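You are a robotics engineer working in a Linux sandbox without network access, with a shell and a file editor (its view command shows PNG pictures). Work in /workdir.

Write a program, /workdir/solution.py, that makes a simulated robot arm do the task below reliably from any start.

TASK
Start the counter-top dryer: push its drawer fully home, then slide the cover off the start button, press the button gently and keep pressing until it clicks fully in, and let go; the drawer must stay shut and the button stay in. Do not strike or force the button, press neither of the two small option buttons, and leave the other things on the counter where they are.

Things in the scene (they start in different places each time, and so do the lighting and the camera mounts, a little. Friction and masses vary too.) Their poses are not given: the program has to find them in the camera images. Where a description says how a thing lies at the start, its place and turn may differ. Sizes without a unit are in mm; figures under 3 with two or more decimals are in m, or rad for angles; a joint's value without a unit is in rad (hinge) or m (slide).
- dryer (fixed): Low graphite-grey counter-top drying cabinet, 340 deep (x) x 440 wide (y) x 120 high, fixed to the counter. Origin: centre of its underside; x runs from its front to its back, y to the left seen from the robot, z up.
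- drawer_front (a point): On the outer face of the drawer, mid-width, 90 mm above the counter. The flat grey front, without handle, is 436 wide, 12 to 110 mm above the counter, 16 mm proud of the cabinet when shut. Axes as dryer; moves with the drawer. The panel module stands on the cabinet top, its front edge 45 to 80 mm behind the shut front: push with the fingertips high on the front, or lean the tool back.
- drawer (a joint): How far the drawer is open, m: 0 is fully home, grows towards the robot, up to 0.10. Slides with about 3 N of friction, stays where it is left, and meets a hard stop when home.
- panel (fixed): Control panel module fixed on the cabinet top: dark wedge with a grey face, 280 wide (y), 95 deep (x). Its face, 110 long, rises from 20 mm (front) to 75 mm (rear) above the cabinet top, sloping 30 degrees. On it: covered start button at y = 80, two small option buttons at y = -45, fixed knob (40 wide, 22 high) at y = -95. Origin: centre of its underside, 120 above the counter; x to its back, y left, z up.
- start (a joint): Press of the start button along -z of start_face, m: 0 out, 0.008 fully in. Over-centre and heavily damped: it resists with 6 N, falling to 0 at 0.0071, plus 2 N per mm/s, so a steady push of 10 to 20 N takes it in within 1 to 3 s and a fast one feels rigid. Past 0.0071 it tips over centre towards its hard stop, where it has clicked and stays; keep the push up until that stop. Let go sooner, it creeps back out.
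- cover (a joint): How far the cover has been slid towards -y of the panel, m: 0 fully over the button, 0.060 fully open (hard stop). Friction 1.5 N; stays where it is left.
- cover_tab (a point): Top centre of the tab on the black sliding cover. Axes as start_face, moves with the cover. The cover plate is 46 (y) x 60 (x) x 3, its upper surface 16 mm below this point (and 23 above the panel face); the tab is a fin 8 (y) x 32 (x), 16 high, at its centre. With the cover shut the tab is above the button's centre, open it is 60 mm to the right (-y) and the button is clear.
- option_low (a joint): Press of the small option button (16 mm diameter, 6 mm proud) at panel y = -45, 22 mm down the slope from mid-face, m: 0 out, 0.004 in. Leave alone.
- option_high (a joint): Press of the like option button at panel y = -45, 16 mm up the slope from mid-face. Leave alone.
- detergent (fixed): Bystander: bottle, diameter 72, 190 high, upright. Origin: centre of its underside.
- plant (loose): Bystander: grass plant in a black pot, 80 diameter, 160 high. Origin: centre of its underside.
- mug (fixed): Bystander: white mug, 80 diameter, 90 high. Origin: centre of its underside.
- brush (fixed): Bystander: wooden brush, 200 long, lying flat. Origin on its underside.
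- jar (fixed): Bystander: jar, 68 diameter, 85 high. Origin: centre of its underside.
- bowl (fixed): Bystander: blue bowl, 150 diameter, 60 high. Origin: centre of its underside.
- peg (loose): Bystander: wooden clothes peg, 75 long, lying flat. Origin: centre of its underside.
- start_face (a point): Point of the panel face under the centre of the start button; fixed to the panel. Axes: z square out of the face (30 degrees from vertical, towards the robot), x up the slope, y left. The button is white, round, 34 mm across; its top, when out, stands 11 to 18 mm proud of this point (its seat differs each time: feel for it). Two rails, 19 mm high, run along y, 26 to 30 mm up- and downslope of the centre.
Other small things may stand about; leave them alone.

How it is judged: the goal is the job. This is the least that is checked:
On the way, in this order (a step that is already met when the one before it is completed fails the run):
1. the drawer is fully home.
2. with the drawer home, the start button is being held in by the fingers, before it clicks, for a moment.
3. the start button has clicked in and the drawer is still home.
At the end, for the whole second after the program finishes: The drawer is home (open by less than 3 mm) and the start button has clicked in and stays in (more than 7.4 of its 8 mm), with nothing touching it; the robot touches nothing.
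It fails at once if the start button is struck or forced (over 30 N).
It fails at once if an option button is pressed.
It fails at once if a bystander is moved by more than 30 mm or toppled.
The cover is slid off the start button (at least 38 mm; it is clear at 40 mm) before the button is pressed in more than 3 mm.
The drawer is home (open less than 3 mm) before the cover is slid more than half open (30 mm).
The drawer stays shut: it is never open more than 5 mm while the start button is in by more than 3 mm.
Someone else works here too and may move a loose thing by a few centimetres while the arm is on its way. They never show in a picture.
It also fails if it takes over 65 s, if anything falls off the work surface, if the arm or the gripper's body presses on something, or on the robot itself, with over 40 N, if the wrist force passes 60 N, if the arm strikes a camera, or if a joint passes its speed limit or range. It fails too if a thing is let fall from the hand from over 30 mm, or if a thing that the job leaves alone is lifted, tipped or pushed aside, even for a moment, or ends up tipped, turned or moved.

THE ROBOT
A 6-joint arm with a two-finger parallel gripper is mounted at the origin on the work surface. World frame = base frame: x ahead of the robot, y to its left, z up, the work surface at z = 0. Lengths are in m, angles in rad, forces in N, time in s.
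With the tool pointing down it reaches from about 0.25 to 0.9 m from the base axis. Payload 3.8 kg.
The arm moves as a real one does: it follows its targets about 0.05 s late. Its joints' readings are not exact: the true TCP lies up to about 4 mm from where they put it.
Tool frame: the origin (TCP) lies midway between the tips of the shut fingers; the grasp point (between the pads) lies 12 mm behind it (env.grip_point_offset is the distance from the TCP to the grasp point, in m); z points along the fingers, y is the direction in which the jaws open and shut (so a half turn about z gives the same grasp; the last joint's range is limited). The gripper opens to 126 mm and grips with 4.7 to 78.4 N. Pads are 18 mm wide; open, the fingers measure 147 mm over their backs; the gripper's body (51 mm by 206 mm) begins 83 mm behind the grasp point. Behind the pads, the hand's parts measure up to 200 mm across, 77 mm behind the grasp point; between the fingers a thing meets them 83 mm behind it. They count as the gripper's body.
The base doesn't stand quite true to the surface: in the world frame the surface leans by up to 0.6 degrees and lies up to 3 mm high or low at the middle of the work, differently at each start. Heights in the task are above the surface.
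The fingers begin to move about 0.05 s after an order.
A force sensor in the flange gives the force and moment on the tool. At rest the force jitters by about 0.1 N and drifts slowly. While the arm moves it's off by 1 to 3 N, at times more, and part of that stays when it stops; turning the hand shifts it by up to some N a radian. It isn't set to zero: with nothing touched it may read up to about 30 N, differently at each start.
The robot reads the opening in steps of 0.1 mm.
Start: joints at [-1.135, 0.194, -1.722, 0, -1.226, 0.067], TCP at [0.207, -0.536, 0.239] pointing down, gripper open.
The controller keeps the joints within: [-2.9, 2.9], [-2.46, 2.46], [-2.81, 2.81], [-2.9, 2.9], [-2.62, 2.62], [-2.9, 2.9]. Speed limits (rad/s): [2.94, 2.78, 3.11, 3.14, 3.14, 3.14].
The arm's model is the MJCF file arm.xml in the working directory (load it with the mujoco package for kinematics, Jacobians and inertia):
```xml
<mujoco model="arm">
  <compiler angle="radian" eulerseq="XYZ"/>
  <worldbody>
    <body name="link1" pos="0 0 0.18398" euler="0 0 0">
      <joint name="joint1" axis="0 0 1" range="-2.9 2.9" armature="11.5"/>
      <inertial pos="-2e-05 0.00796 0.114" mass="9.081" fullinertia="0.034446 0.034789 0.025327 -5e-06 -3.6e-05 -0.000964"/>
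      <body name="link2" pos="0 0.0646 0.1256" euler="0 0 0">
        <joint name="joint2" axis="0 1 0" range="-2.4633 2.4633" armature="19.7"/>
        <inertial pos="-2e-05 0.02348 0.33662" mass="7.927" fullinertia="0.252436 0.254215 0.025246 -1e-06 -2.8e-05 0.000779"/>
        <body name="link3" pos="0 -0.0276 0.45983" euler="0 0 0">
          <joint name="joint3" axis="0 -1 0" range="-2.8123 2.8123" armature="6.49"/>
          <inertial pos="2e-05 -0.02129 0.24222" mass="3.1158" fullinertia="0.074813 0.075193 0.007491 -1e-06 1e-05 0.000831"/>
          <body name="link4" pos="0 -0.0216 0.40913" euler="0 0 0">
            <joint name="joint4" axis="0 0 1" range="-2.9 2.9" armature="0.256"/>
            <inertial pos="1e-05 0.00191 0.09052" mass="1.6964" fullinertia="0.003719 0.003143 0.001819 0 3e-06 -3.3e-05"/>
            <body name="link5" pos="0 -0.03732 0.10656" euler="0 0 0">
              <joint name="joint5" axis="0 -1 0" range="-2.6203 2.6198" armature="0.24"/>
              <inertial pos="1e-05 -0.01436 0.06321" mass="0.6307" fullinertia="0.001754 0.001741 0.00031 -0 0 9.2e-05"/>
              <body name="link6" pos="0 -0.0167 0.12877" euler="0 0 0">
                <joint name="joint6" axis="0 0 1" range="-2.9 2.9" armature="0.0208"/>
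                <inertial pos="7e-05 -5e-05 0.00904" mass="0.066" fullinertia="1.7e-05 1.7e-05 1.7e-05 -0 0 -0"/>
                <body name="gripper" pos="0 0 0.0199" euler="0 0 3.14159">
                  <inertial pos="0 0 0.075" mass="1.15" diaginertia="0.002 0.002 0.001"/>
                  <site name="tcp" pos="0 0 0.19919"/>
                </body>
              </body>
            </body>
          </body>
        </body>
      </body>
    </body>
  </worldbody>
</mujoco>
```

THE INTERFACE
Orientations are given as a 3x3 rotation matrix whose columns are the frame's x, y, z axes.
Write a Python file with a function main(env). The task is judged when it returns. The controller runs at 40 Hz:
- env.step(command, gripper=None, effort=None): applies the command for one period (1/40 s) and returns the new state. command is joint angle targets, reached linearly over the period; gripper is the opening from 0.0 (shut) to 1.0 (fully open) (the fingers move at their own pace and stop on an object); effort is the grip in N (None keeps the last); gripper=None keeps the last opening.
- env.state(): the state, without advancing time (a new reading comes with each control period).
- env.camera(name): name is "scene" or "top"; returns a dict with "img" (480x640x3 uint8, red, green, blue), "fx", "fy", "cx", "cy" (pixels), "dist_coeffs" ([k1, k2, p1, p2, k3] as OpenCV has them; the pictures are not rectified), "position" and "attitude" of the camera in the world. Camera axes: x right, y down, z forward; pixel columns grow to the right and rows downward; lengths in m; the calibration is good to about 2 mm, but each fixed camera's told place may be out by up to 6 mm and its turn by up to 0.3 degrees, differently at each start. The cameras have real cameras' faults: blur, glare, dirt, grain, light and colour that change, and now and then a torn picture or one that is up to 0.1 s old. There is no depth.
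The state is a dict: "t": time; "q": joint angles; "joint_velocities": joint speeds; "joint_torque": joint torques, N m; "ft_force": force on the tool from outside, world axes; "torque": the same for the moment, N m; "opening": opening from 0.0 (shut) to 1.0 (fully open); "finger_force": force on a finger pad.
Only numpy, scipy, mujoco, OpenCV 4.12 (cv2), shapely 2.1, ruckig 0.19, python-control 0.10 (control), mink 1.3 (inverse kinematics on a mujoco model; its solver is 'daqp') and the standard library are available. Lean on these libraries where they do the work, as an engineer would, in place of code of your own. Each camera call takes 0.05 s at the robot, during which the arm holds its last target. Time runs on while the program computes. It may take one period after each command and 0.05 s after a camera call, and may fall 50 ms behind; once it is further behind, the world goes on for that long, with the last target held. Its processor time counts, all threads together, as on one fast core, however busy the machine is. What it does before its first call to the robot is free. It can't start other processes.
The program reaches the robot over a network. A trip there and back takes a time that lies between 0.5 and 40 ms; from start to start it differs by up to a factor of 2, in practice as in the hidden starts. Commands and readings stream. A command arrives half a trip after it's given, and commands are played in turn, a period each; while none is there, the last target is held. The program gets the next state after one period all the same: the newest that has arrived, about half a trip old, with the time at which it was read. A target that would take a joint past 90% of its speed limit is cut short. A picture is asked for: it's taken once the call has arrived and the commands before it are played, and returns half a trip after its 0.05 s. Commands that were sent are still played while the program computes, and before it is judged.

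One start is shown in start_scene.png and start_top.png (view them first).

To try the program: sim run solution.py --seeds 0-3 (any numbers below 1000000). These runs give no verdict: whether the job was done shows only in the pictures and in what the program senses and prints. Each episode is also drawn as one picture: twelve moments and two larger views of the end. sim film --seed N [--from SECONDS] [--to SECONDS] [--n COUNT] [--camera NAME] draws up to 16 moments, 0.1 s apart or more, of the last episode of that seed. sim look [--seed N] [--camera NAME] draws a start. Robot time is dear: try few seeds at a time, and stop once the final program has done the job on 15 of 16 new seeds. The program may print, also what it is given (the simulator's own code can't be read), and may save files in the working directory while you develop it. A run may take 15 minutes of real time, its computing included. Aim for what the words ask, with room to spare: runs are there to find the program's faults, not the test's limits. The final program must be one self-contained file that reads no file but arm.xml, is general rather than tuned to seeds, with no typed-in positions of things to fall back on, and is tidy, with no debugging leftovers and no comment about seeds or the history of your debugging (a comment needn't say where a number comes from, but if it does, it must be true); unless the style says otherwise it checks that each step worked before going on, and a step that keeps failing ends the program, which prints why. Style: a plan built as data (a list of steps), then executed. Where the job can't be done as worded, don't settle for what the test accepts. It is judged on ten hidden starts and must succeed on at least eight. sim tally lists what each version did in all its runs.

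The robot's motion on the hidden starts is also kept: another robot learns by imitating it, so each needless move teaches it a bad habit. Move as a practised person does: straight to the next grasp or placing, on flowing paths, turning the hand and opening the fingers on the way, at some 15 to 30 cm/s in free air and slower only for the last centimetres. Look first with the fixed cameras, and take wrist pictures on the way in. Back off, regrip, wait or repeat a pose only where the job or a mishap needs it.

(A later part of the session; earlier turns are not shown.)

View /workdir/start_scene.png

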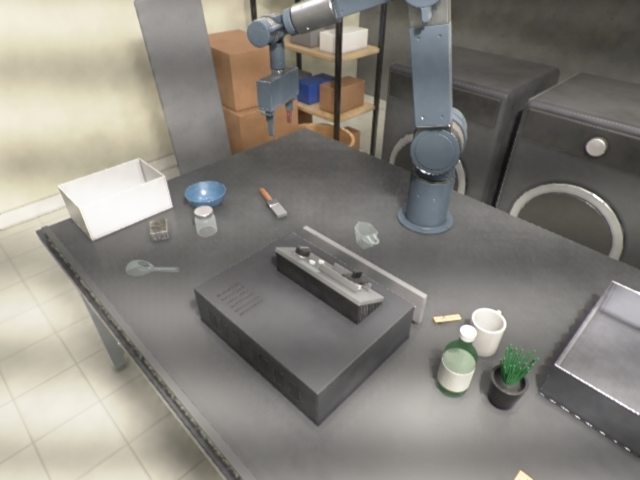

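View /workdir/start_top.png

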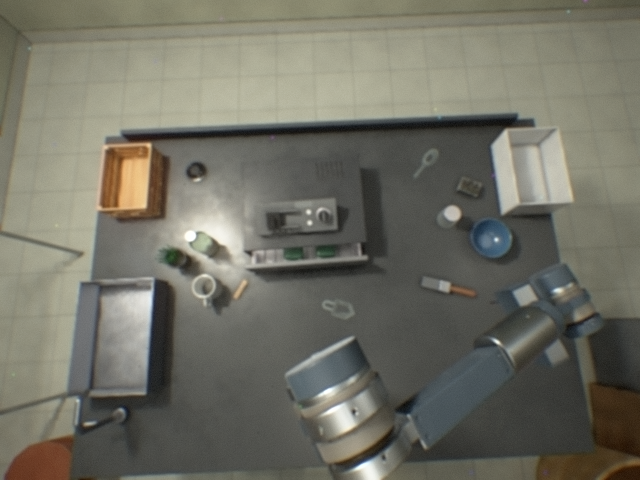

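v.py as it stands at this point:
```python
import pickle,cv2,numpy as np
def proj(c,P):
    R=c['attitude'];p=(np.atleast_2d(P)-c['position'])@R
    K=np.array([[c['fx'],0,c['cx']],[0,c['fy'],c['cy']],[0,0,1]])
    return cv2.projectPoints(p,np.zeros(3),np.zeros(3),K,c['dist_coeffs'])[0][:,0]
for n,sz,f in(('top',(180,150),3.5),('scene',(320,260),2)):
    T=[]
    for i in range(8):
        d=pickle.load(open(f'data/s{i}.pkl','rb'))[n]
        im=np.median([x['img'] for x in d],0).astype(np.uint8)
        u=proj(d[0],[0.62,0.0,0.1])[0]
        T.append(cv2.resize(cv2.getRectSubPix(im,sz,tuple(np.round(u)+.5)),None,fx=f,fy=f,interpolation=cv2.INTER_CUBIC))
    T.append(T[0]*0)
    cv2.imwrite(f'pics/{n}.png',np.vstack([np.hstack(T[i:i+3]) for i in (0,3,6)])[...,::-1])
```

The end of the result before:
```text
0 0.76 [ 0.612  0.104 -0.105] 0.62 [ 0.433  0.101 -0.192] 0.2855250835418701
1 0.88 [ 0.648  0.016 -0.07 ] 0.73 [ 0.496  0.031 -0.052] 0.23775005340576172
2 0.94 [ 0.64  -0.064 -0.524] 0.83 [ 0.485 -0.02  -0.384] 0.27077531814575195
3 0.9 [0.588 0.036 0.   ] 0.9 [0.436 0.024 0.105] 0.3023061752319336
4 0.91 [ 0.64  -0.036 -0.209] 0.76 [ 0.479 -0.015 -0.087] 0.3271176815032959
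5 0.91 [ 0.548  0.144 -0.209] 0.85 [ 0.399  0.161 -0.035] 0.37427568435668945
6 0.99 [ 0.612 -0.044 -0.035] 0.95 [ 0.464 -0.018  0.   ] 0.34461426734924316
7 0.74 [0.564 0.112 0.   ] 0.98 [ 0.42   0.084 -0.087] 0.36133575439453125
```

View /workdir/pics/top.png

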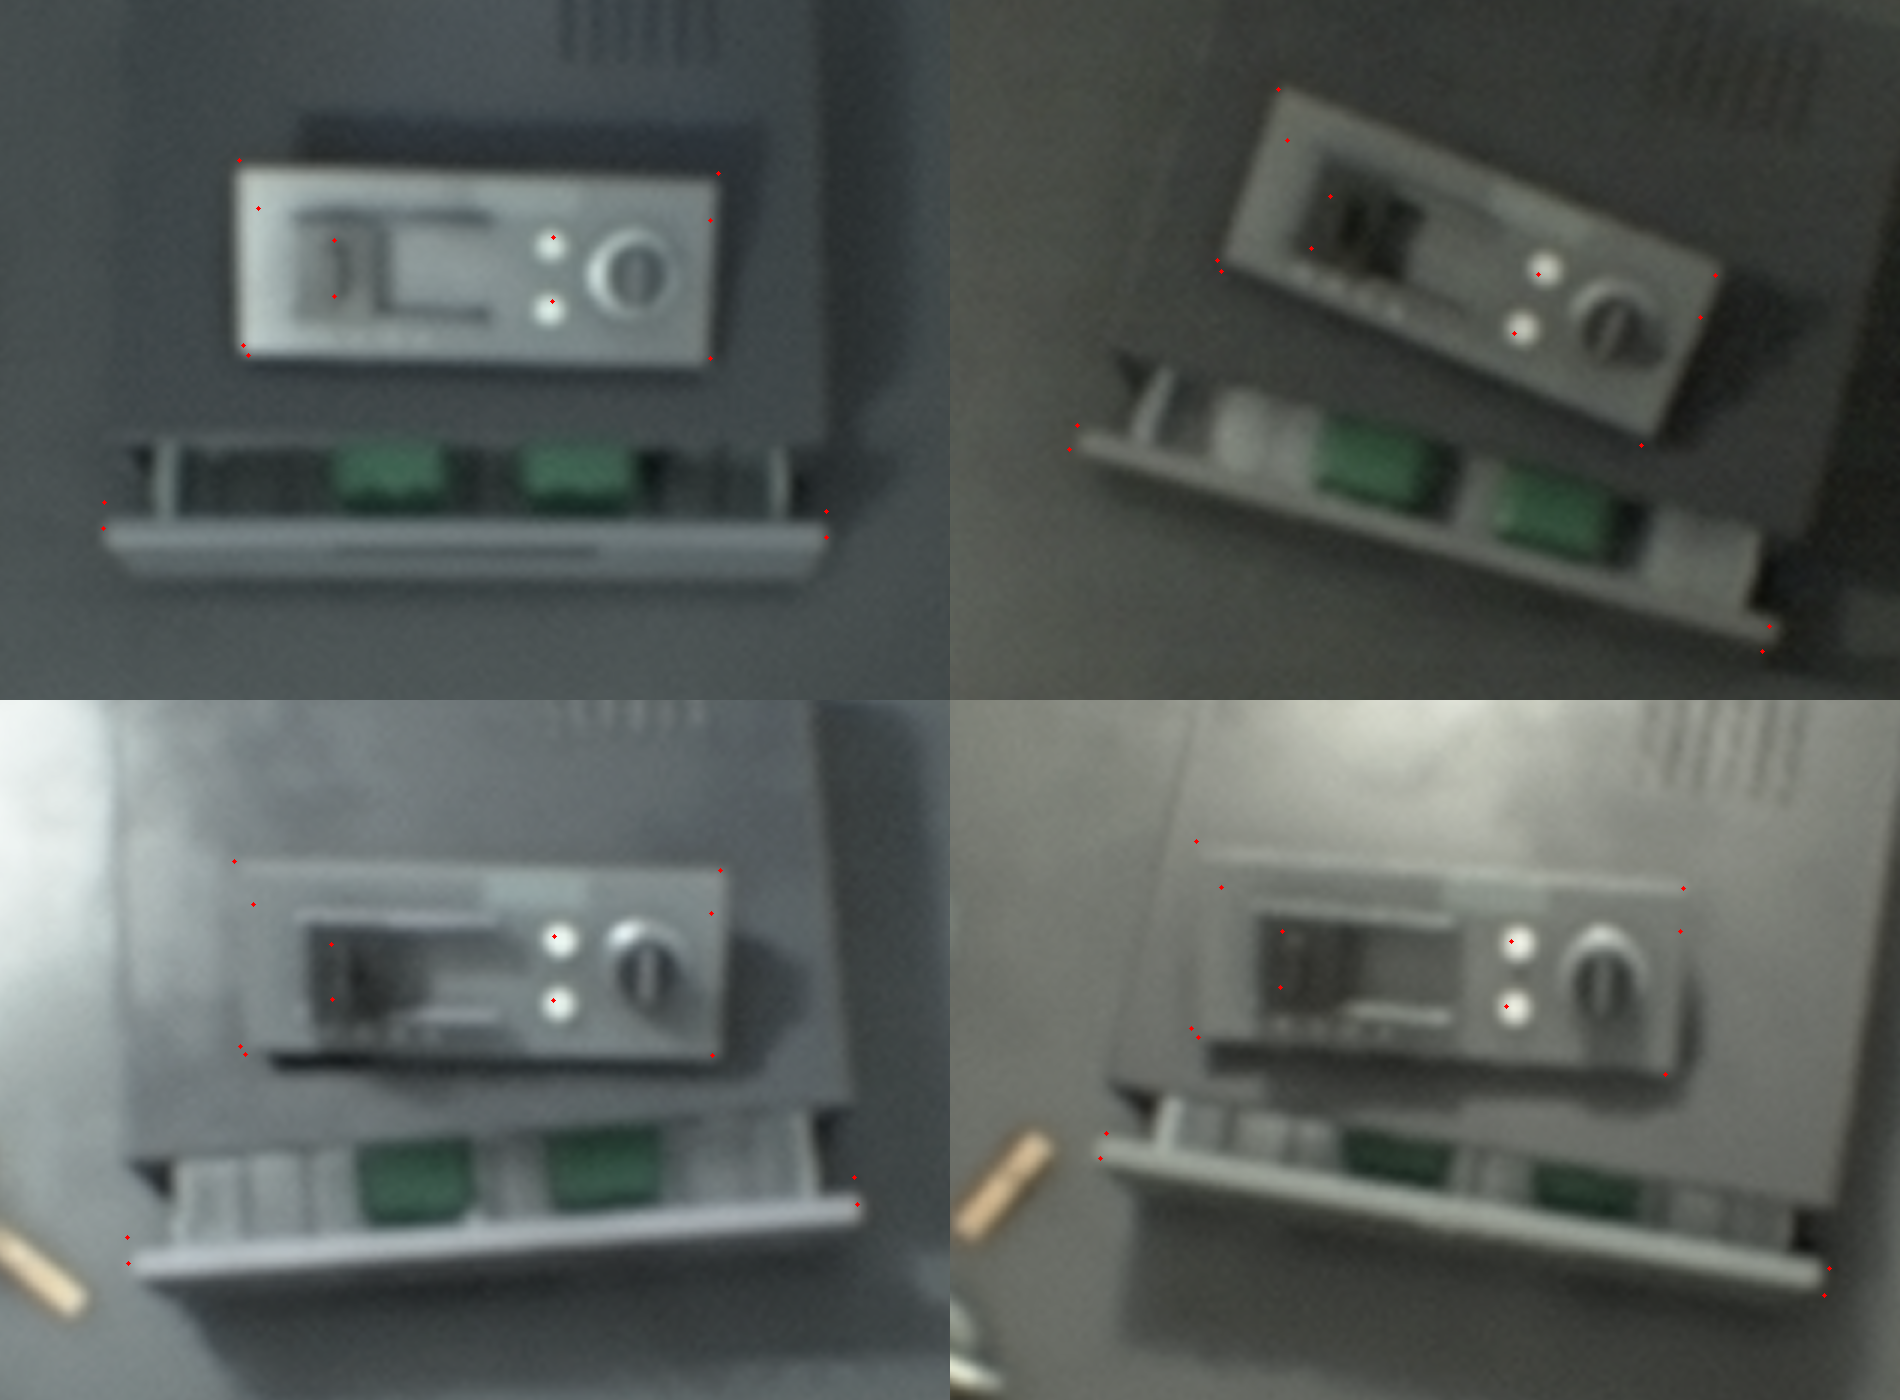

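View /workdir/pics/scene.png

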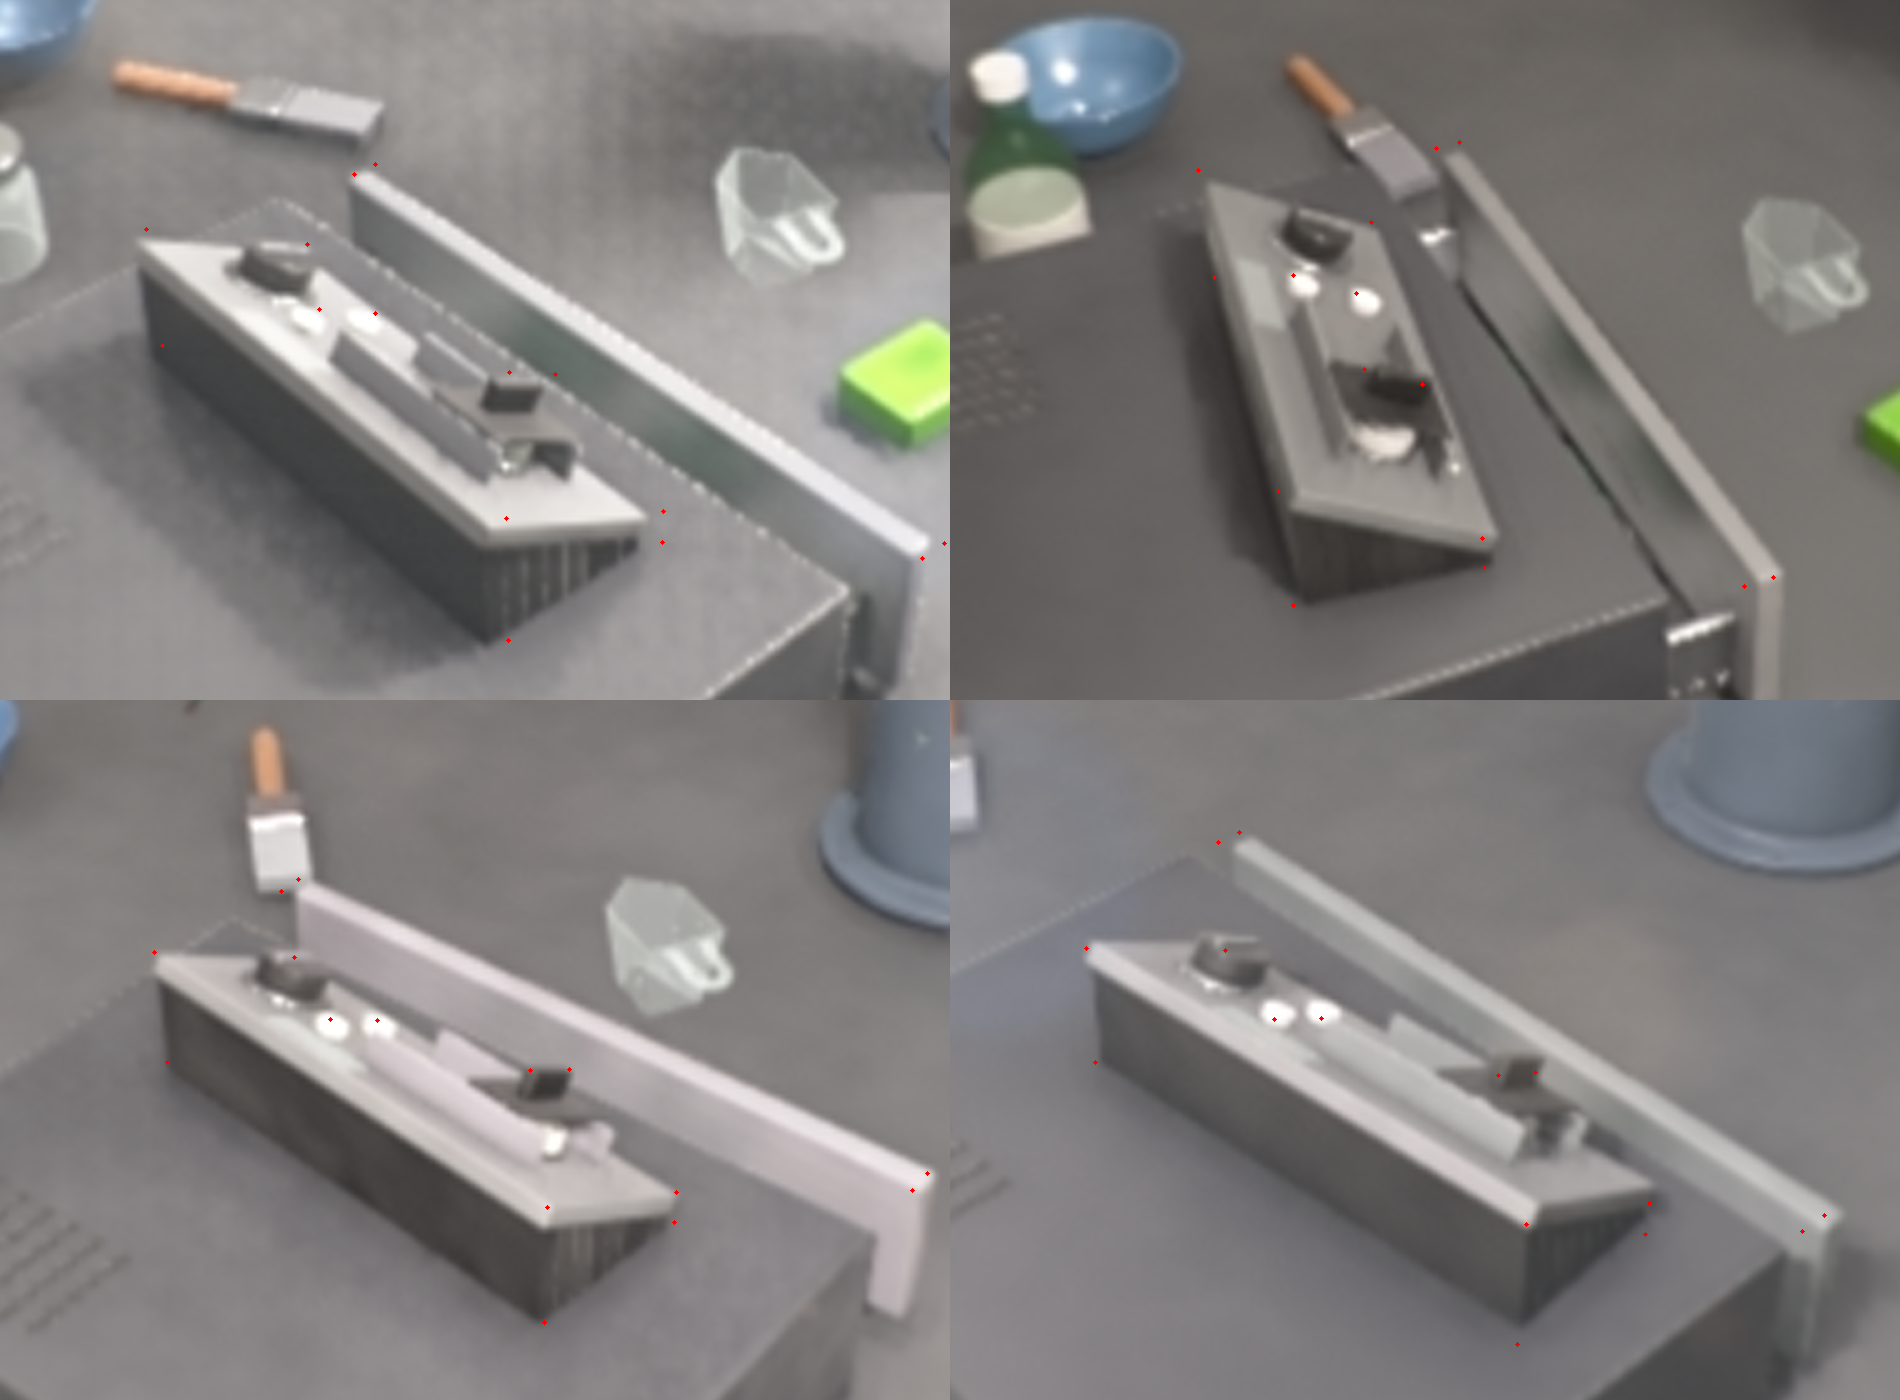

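```bash
cd /workdir; cat > p_vision.py <<'E'
# ---------------------------------------------------------------- the appliance (m, rad)

X, Y, Z = np.eye(3)
CABINET_HALF_DEPTH, CABINET_HALF_WIDTH, CABINET_TOP = 0.170, 0.220, 0.120
FRONT_HALF_WIDTH, FRONT_TOP, FRONT_THICKNESS, FRONT_PROUD = 0.218, 0.110, 0.012, 0.016
DRAWER_TRAVEL = 0.100
PANEL_HALF_DEPTH, PANEL_HALF_WIDTH = 0.0475, 0.140
PANEL_SETBACK = (0.045, 0.080)
FACE_AXES = Rotation.from_euler("y", -30, degrees=True).as_matrix()
FACE_CENTRE = (CABINET_TOP + 0.0475) * Z
FACE_HALF_LENGTH, FACE_THICKNESS = 0.055, 0.008
OPTION_BUTTONS, OPTION_RADIUS = [(-0.022, -0.045, 0.006), (0.016, -0.045, 0.006)], 0.008
BUTTON_Y, BUTTON_TOP, BUTTON_TRAVEL = 0.080, (0.011, 0.018), 0.008
COVER_TOP, COVER_TRAVEL, TAB_HALF_THICKNESS = 0.023, 0.060, 0.004


class Failure(Exception):
    """A step did not work; the message says why."""


class Frame(NamedTuple):
    origin: np.ndarray
    axes: np.ndarray

    @staticmethod
    def on_counter(pose):
        x, y, yaw = pose
        c, s = np.cos(yaw), np.sin(yaw)
        return Frame(np.array([x, y, 0.0]), np.array([[c, -s, 0], [s, c, 0], [0, 0, 1]]))

    def world(self, points):
        return self.origin + np.asarray(points) @ self.axes.T

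    def local(self, points):
        return (np.asarray(points) - self.origin) @ self.axes


FACE = Frame(FACE_CENTRE, FACE_AXES)

# ---------------------------------------------------------------- seeing
# A model is, for each camera, an array of marks: a point on an edge and the direction in
# which the picture gets brighter across it. A pose is (x, y, yaw) on the counter.

CAMERAS = ("top", "scene")
CONTRAST = 0.25      # a step in log brightness that counts as a full edge
CELL = 0.004         # grid of the coarse search
MIN_MATCH = 0.35


def edge(start, end, brighter, count):
    return [(p, brighter) for p in np.linspace(start, end, count + 2)[1:-1]]


def panel_model():
    slope, _, normal = FACE_AXES.T
    u, v, w = FACE_HALF_LENGTH, PANEL_HALF_WIDTH, -FACE_THICKNESS
    front = edge(*FACE.world([(-u, -v, 0), (-u, v, 0)]), slope, 8)
    rear = edge(*FACE.world([(u, -v, 0), (u, v, 0)]), -slope, 8)
    left = edge(*FACE.world([(-u, v, 0), (u, v, 0)]), -Y, 4)
    right = edge(*FACE.world([(-u, -v, 0), (u, -v, 0)]), Y, 4)
    rear_lip = edge(*FACE.world([(u, -v, w), (u, v, w)]), Z, 10)
    left_lip = edge(*FACE.world([(-u, v, w), (u, v, w)]), normal, 6)
    radials = [np.cos(a) * slope + np.sin(a) * Y for a in np.arange(6) * np.pi / 3]
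    buttons = [(FACE.world(c) + OPTION_RADIUS * r, -r) for c in OPTION_BUTTONS for r in radials]
    return {"top": np.array(front + rear + left + right + buttons),
            "scene": np.array(rear_lip + left_lip + right[1:] + front[:4] + buttons)}


def drawer_model():
    """The top of the drawer's front, a light bar; the origin is under its outer edge."""
    t, v, z = FRONT_THICKNESS, FRONT_HALF_WIDTH, FRONT_TOP
    marks = np.array(edge((0, -v, z), (0, v, z), X, 14) + edge((t, -v, z), (t, v, z), -X, 14)
                     + edge((0, v, z), (t, v, z), -Y, 3) + edge((0, -v, z), (t, -v, z), Y, 3))
    return {name: marks for name in CAMERAS}


def cabinet_edges():
    """Edges that show how far back the cabinet stands; the origin is under the shut front."""
    a, b = FRONT_PROUD, FRONT_PROUD + 2 * CABINET_HALF_DEPTH
    v, z = CABINET_HALF_WIDTH, CABINET_TOP
    return [np.array(e) for e in (
        edge((b, -v, z), (b, v, z), X, 40), edge((b, -v, 0), (b, v, 0), X, 40),
        edge((a, -v, z), (a, v, z), X, 40), edge((b, -v, 0), (b, -v, z), X, 15),
        edge((a, v, 0), (a, v, z), X, 15))]


class View:
    """One camera's picture: the median of a few shots, undistorted, as log brightness."""

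    def __init__(self, shots):
        shot = shots[0]
        lens = np.array([[shot["fx"], 0, shot["cx"]], [0, shot["fy"], shot["cy"]], [0, 0, 1]])
        greys = [cv2.cvtColor(s["img"], cv2.COLOR_RGB2GRAY) for s in shots]
        grey = cv2.undistort(np.median(greys, axis=0).astype(np.float32), lens,
                             np.asarray(shot["dist_coeffs"]))
        self.image = cv2.GaussianBlur(np.log(grey + 30), (0, 0), 0.7)
        self.position = np.asarray(shot["position"])
        self.projection = lens @ np.asarray(shot["attitude"]).T

    def brightness(self, points):
        u, v, w = self.projection @ (points - self.position).T
        return map_coordinates(self.image, [v / w, u / w], order=1, mode="nearest")

    def contrasts(self, marks, frame, gap=0.004):
        points, across = marks[:, 0], gap * marks[:, 1]
        step = (self.brightness(frame.world(points + across))
                - self.brightness(frame.world(points - across)))
        return np.tanh(step / CONTRAST)

    def match_maps(self, marks, centre, cells, yaws, gap=0.007):
        """How well the marks match at each yaw, on a grid of `cells` each way from `centre`."""
        rim = int(np.linalg.norm(marks[:, 0, :2], axis=1).max() / CELL) + 4
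        span, size = 2 * cells + 1, 2 * (cells + rim) + 1
        corner = np.append(centre - (cells + rim) * CELL, 0)

        @cache
        def level(height):
            plane = np.column_stack([CELL * Y, CELL * X, corner + height * Z - self.position])
            return cv2.warpPerspective(self.image, self.projection @ plane, (size, size),
                                       flags=cv2.INTER_LINEAR | cv2.WARP_INVERSE_MAP,
                                       borderMode=cv2.BORDER_REPLICATE)

        def patch(x, y, z):
            i, j = rim + round(x / CELL), rim + round(y / CELL)
            return level(round(z, 3))[i:i + span, j:j + span]

        maps = np.zeros((len(yaws), span, span), np.float32)
        for total, yaw in zip(maps, yaws):
            for point, across in Frame.on_counter((0, 0, yaw)).world(marks):
                step = patch(*(point + gap * across).tolist()) - patch(*(point - gap * across).tolist())
                total += step.clip(-CONTRAST, CONTRAST)
        return maps / (CONTRAST * len(marks))

    def refine(self, marks, pose):
        simplex = pose + np.vstack([np.zeros(3), np.diag([0.003, 0.003, 0.015])])
        return minimize(lambda p: -self.contrasts(marks, Frame.on_counter(p)).mean(), pose,
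                        method="Nelder-Mead",
                        options={"initial_simplex": simplex, "xatol": 2e-4, "fatol": 1e-3}).x

    def information(self, point):
        """Inverse covariance of a place on the counter, from the camera's mounting errors."""
        ray = point - self.position
        sideways = np.hypot(0.003, np.radians(0.15) * np.linalg.norm(ray))
        slant = ray[:2] / ray[2]
        return np.linalg.inv(sideways**2 * np.eye(2)
                             + (sideways**2 + 0.002**2) * np.outer(slant, slant))


def locate(what, views, model, centre, radius, yaws):
    """The model's pose as each camera sees it. The cameras may disagree by a few cells."""
    cells, slack = round(radius / CELL), 2
    maps = {name: views[name].match_maps(model[name], centre, cells, yaws) for name in CAMERAS}
    both = sum(maximum_filter(m, (1, 2 * slack + 1, 2 * slack + 1)) for m in maps.values())
    both += 0.2 * sum(maps.values())
    k, i, j = np.unravel_index(both.argmax(), both.shape)
    i, j = max(i - slack, 0), max(j - slack, 0)
    poses, match = {}, 0.0
    for name in CAMERAS:
        near = maps[name][k, i:i + 2 * slack + 1, j:j + 2 * slack + 1]
        cell = np.add((i, j), np.unravel_index(near.argmax(), near.shape))
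        poses[name] = views[name].refine(model[name], np.append(centre + (cell - cells) * CELL, yaws[k]))
        match += near.max() / len(CAMERAS)
    apart = poses["top"] - poses["scene"]
    if match < MIN_MATCH or np.hypot(*apart[:2]) > 0.03 or abs(apart[2]) > 0.07:
        raise Failure(f"the {what} was not found in the pictures (match {match:.2f})")
    return poses


def fuse(views, poses, height):
    weights = {name: views[name].information(np.append(poses[name][:2], height)) for name in CAMERAS}
    place = np.linalg.solve(sum(weights.values()), sum(weights[n] @ poses[n][:2] for n in CAMERAS))
    return Frame.on_counter((*place, np.mean([poses[name][2] for name in CAMERAS])))


def drawer_opening(views, drawer_poses, panel_gap):
    """Slide the cabinet's edges back from the drawer's front until they match."""
    least = max(panel_gap - PANEL_SETBACK[1] - 0.015, 0.0)
    most = min(panel_gap - PANEL_SETBACK[0] + 0.015, DRAWER_TRAVEL + 0.005)
    if most <= least:
        raise Failure("the drawer and the panel were seen in places that do not fit together")
    openings = np.arange(least, most, 0.001)
    match = np.zeros(len(openings))
    edges = cabinet_edges()
    for name, seen in (("scene", edges), ("top", edges[:3:2])):
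        front = Frame.on_counter(drawer_poses[name])
        for k, opening in enumerate(openings):
            shut = Frame(front.world(opening * X), front.axes)
            match[k] += sum(np.sqrt(abs(views[name].contrasts(e, shut).mean()) + 0.02) for e in seen)
    return openings[match.argmax()]


class Layout(NamedTuple):
    shut_front: Frame    # on the counter under the shut drawer's outer face, axes of the dryer
    opening: float       # of the drawer
    start_face: Frame


def survey(views):
    panel_poses = locate("panel", views, panel_model(), np.array([0.6, 0.0]), 0.3,
                         np.radians(np.arange(-46, 47, 2)))
    panel = fuse(views, panel_poses, FACE_CENTRE[2])
    drawer_poses = locate("drawer", views, drawer_model(), panel.world(-0.16 * X)[:2], 0.11,
                          panel_poses["top"][2] + np.radians(np.arange(-20, 21)))
    front = fuse(views, drawer_poses, FRONT_TOP)
    opening = drawer_opening(views, drawer_poses, front.local(panel.origin)[0] - PANEL_HALF_DEPTH)
    return Layout(Frame(front.world(opening * X), front.axes), opening,
                  Frame(panel.world(FACE.world(BUTTON_Y * Y)), panel.axes @ FACE_AXES))
E
cat > p_head.py <<'E'
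"""Start the counter-top dryer: shut the drawer, slide the cover open, press the start button.

The two fixed cameras place the drawer and the panel to a few millimetres. The shut fingers
then do all three jobs, and the wrist force finds each hard stop.
"""
from functools import cache
from typing import NamedTuple

import cv2
import mink
import mujoco
import numpy as np
from ruckig import InputParameter, Ruckig, Trajectory
from scipy.interpolate import BSpline
from scipy.ndimage import map_coordinates, maximum_filter
from scipy.optimize import minimize
from scipy.spatial.transform import Rotation, Slerp

E
cat > tv.py <<'E'
import pickle,time,sys,glob
exec(open('p_head.py').read()+open('p_vision.py').read())
np.set_printoptions(precision=1,suppress=True,linewidth=200)
D=[pickle.load(open(f'data/s{i}.pkl','rb')) for i in range(8)]
VV=[{n:View(d[n][:3]) for n in d} for d in D]
PP=[];DD=[]
for V in VV:
    t=time.time()
    p=locate("panel", V, panel_model(), np.array([0.6, 0.0]), 0.3,np.radians(np.arange(-46, 47, 2)))
    panel=fuse(V,p,.167)
    d=locate("drawer", V, drawer_model(), panel.world(-0.16 * X)[:2], 0.11,p["top"][2] + np.radians(np.arange(-20, 21)))
    f=fuse(V,d,.11); g=f.local(panel.origin)[0]-.0475
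    o=drawer_opening(V,d,g)
    PP.append(p);DD.append(d)
    print(p['top']*1e3,(p['scene']-p['top'])*1e3,d['top']*1e3,(d['scene']-d['top'])*1e3,'open %.0f setback %.0f'%(o*1e3,(g-o)*1e3),round(time.time()-t,2))
for FACE_THICKNESS in (.004,.006,.008,.010,.012,.014):
    m=panel_model()['scene']; print(FACE_THICKNESS,np.mean([V['scene'].contrasts(m,Frame.on_counter(V['scene'].refine(m,p['scene']))).mean() for V,p in zip(VV,PP)]))
for FRONT_THICKNESS in (.008,.010,.012,.014,.016):
    m=drawer_model()['scene']; print(FRONT_THICKNESS,[np.mean([V[n].contrasts(m,Frame.on_counter(V[n].refine(m,p[n])),.003).mean() for V,p in zip(VV,DD)]) for n in CAMERAS])
import mujoco
m=mujoco.MjModel.from_xml_path('arm.xml');d=mujoco.MjData(m);d.qpos[:]=[-1.135, 0.194, -1.722, 0, -1.226, 0.067];mujoco.mj_forward(m,d);print(d.site_xmat.reshape(3,3))
E
python tv.py
```

```text
[ 616.2  100.1 -127.5] [-15.5  -7.3 -12. ] [ 441.2  100.  -188.8] [-16.7  -4.3   5.6] open 58 setback 66 0.34
[642.9  17.  -76. ] [14.9 -0.7 -1.5] [489.8  31.2 -41.2] [12.7 -3.1 -3.8] open 42 setback 66 0.33
[ 642.9  -68.  -503. ] [-3.6 13.  12.7] [ 487.7  -25.7 -372. ] [-1.  11.4  7.7] open 39 setback 72 0.31
[587.1  32.2 -10. ] [ 2.9  6.8 -7.8] [429.2  19.   99.8] [ 6.1 11.8  6.9] open 47 setback 63 0.29
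[ 640.5  -37.  -183. ] [-3.7 -7.2 41.4] [480.1  -9.6 -86.6] [-2.2 -6.1  3. ] open 51 setback 63 0.25
[ 546.1  145.8 -171. ] [-3.6 -3.8 33.7] [401.1 160.4 -31.2] [ 0.9 -4.2 13.4] open 39 setback 57 0.26
[609.5 -42.8 -24.6] [  6.5  -2.3 -23.9] [462.9 -20.7  -4.6] [ 6.  -0.7 -7.6] open 38 setback 62 0.26
[564.2 108.3  18.7] [-6.5 -2.2 -4.2] [422.9  88.2 -76.7] [-5.   2.3  3.7] open 29 setback 63 0.25
0.004 0.5852941
0.006 0.5808338
0.008 0.5819634
0.01 0.5885803
0.012 0.5951226
0.014 0.5857123
0.008 [np.float32(0.44041485), np.float32(0.4674102)]
0.01 [np.float32(0.49240497), np.float32(0.53676975)]
0.012 [np.float32(0.5292556), np.float32(0.58852756)]
0.014 [np.float32(0.5519292), np.float32(0.62094074)]
0.016 [np.float32(0.5600606), np.float32(0.6336981)]
[[ 0.4 -0.9 -0. ]
 [-0.9 -0.4  0. ]
 [-0.   0.  -1. ]]
```

```bash
cd /workdir; cat > ov.py <<'E'
import pickle,time,sys,glob
exec(open('p_head.py').read()+open('p_vision.py').read())
T={'top':[],'scene':[]}
for fn in sys.argv[1:]:
    D=pickle.load(open(fn,'rb')); V={n:View(D[n][:3]) for n in D}
    p=locate("panel", V, panel_model(), np.array([0.6, 0.0]), 0.3,np.radians(np.arange(-46, 47, 2)))
    panel=fuse(V,p,.167)
    d=locate("drawer", V, drawer_model(), panel.world(-0.16 * X)[:2], 0.11,p["top"][2] + np.radians(np.arange(-20, 21)))
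    f=fuse(V,d,.11); o=drawer_opening(V,d,f.local(panel.origin)[0]-.0475)
    for n in V:
        def pr(P):
            h=(np.atleast_2d(P)-V[n].position)@V[n].projection.T; return h[:,:2]/h[:,2:]
        c=pr(panel.world([0,0,.13]))[0]; k=5 if n=='top' else 4; W,H=950,700
        M=np.array([[k,0,W/2-k*c[0]],[0,k,H/2-k*c[1]]])
        im=cv2.warpAffine(np.exp(V[n].image)-30,M,(W,H),flags=cv2.INTER_CUBIC); im=cv2.cvtColor((im*1.2).clip(0,255).astype(np.uint8),cv2.COLOR_GRAY2BGR)
        def dr(P,col):
            for a in pr(P)@M[:,:2].T+M[:,2]: cv2.circle(im,tuple(a.round().astype(int)),2,col,-1)
        dr(Frame.on_counter(p[n]).world(panel_model()[n][:,0]),(0,0,255))
        dr(Frame.on_counter(d[n]).world(drawer_model()[n][:,0]),(0,0,255))
        dr(Frame.on_counter(d[n]).world(np.vstack(cabinet_edges())[::2,0]+o*X),(0,255,0))
        T[n].append(im)
for n in T: cv2.imwrite(f'pics/{n}.png',np.vstack([np.hstack(T[n][i:i+2]) for i in range(0,len(T[n]),2)]))
E
python ov.py data/s{0,4,5,6}.pkl
```

View /workdir/pics/top.png

View /workdir/pics/scene.png

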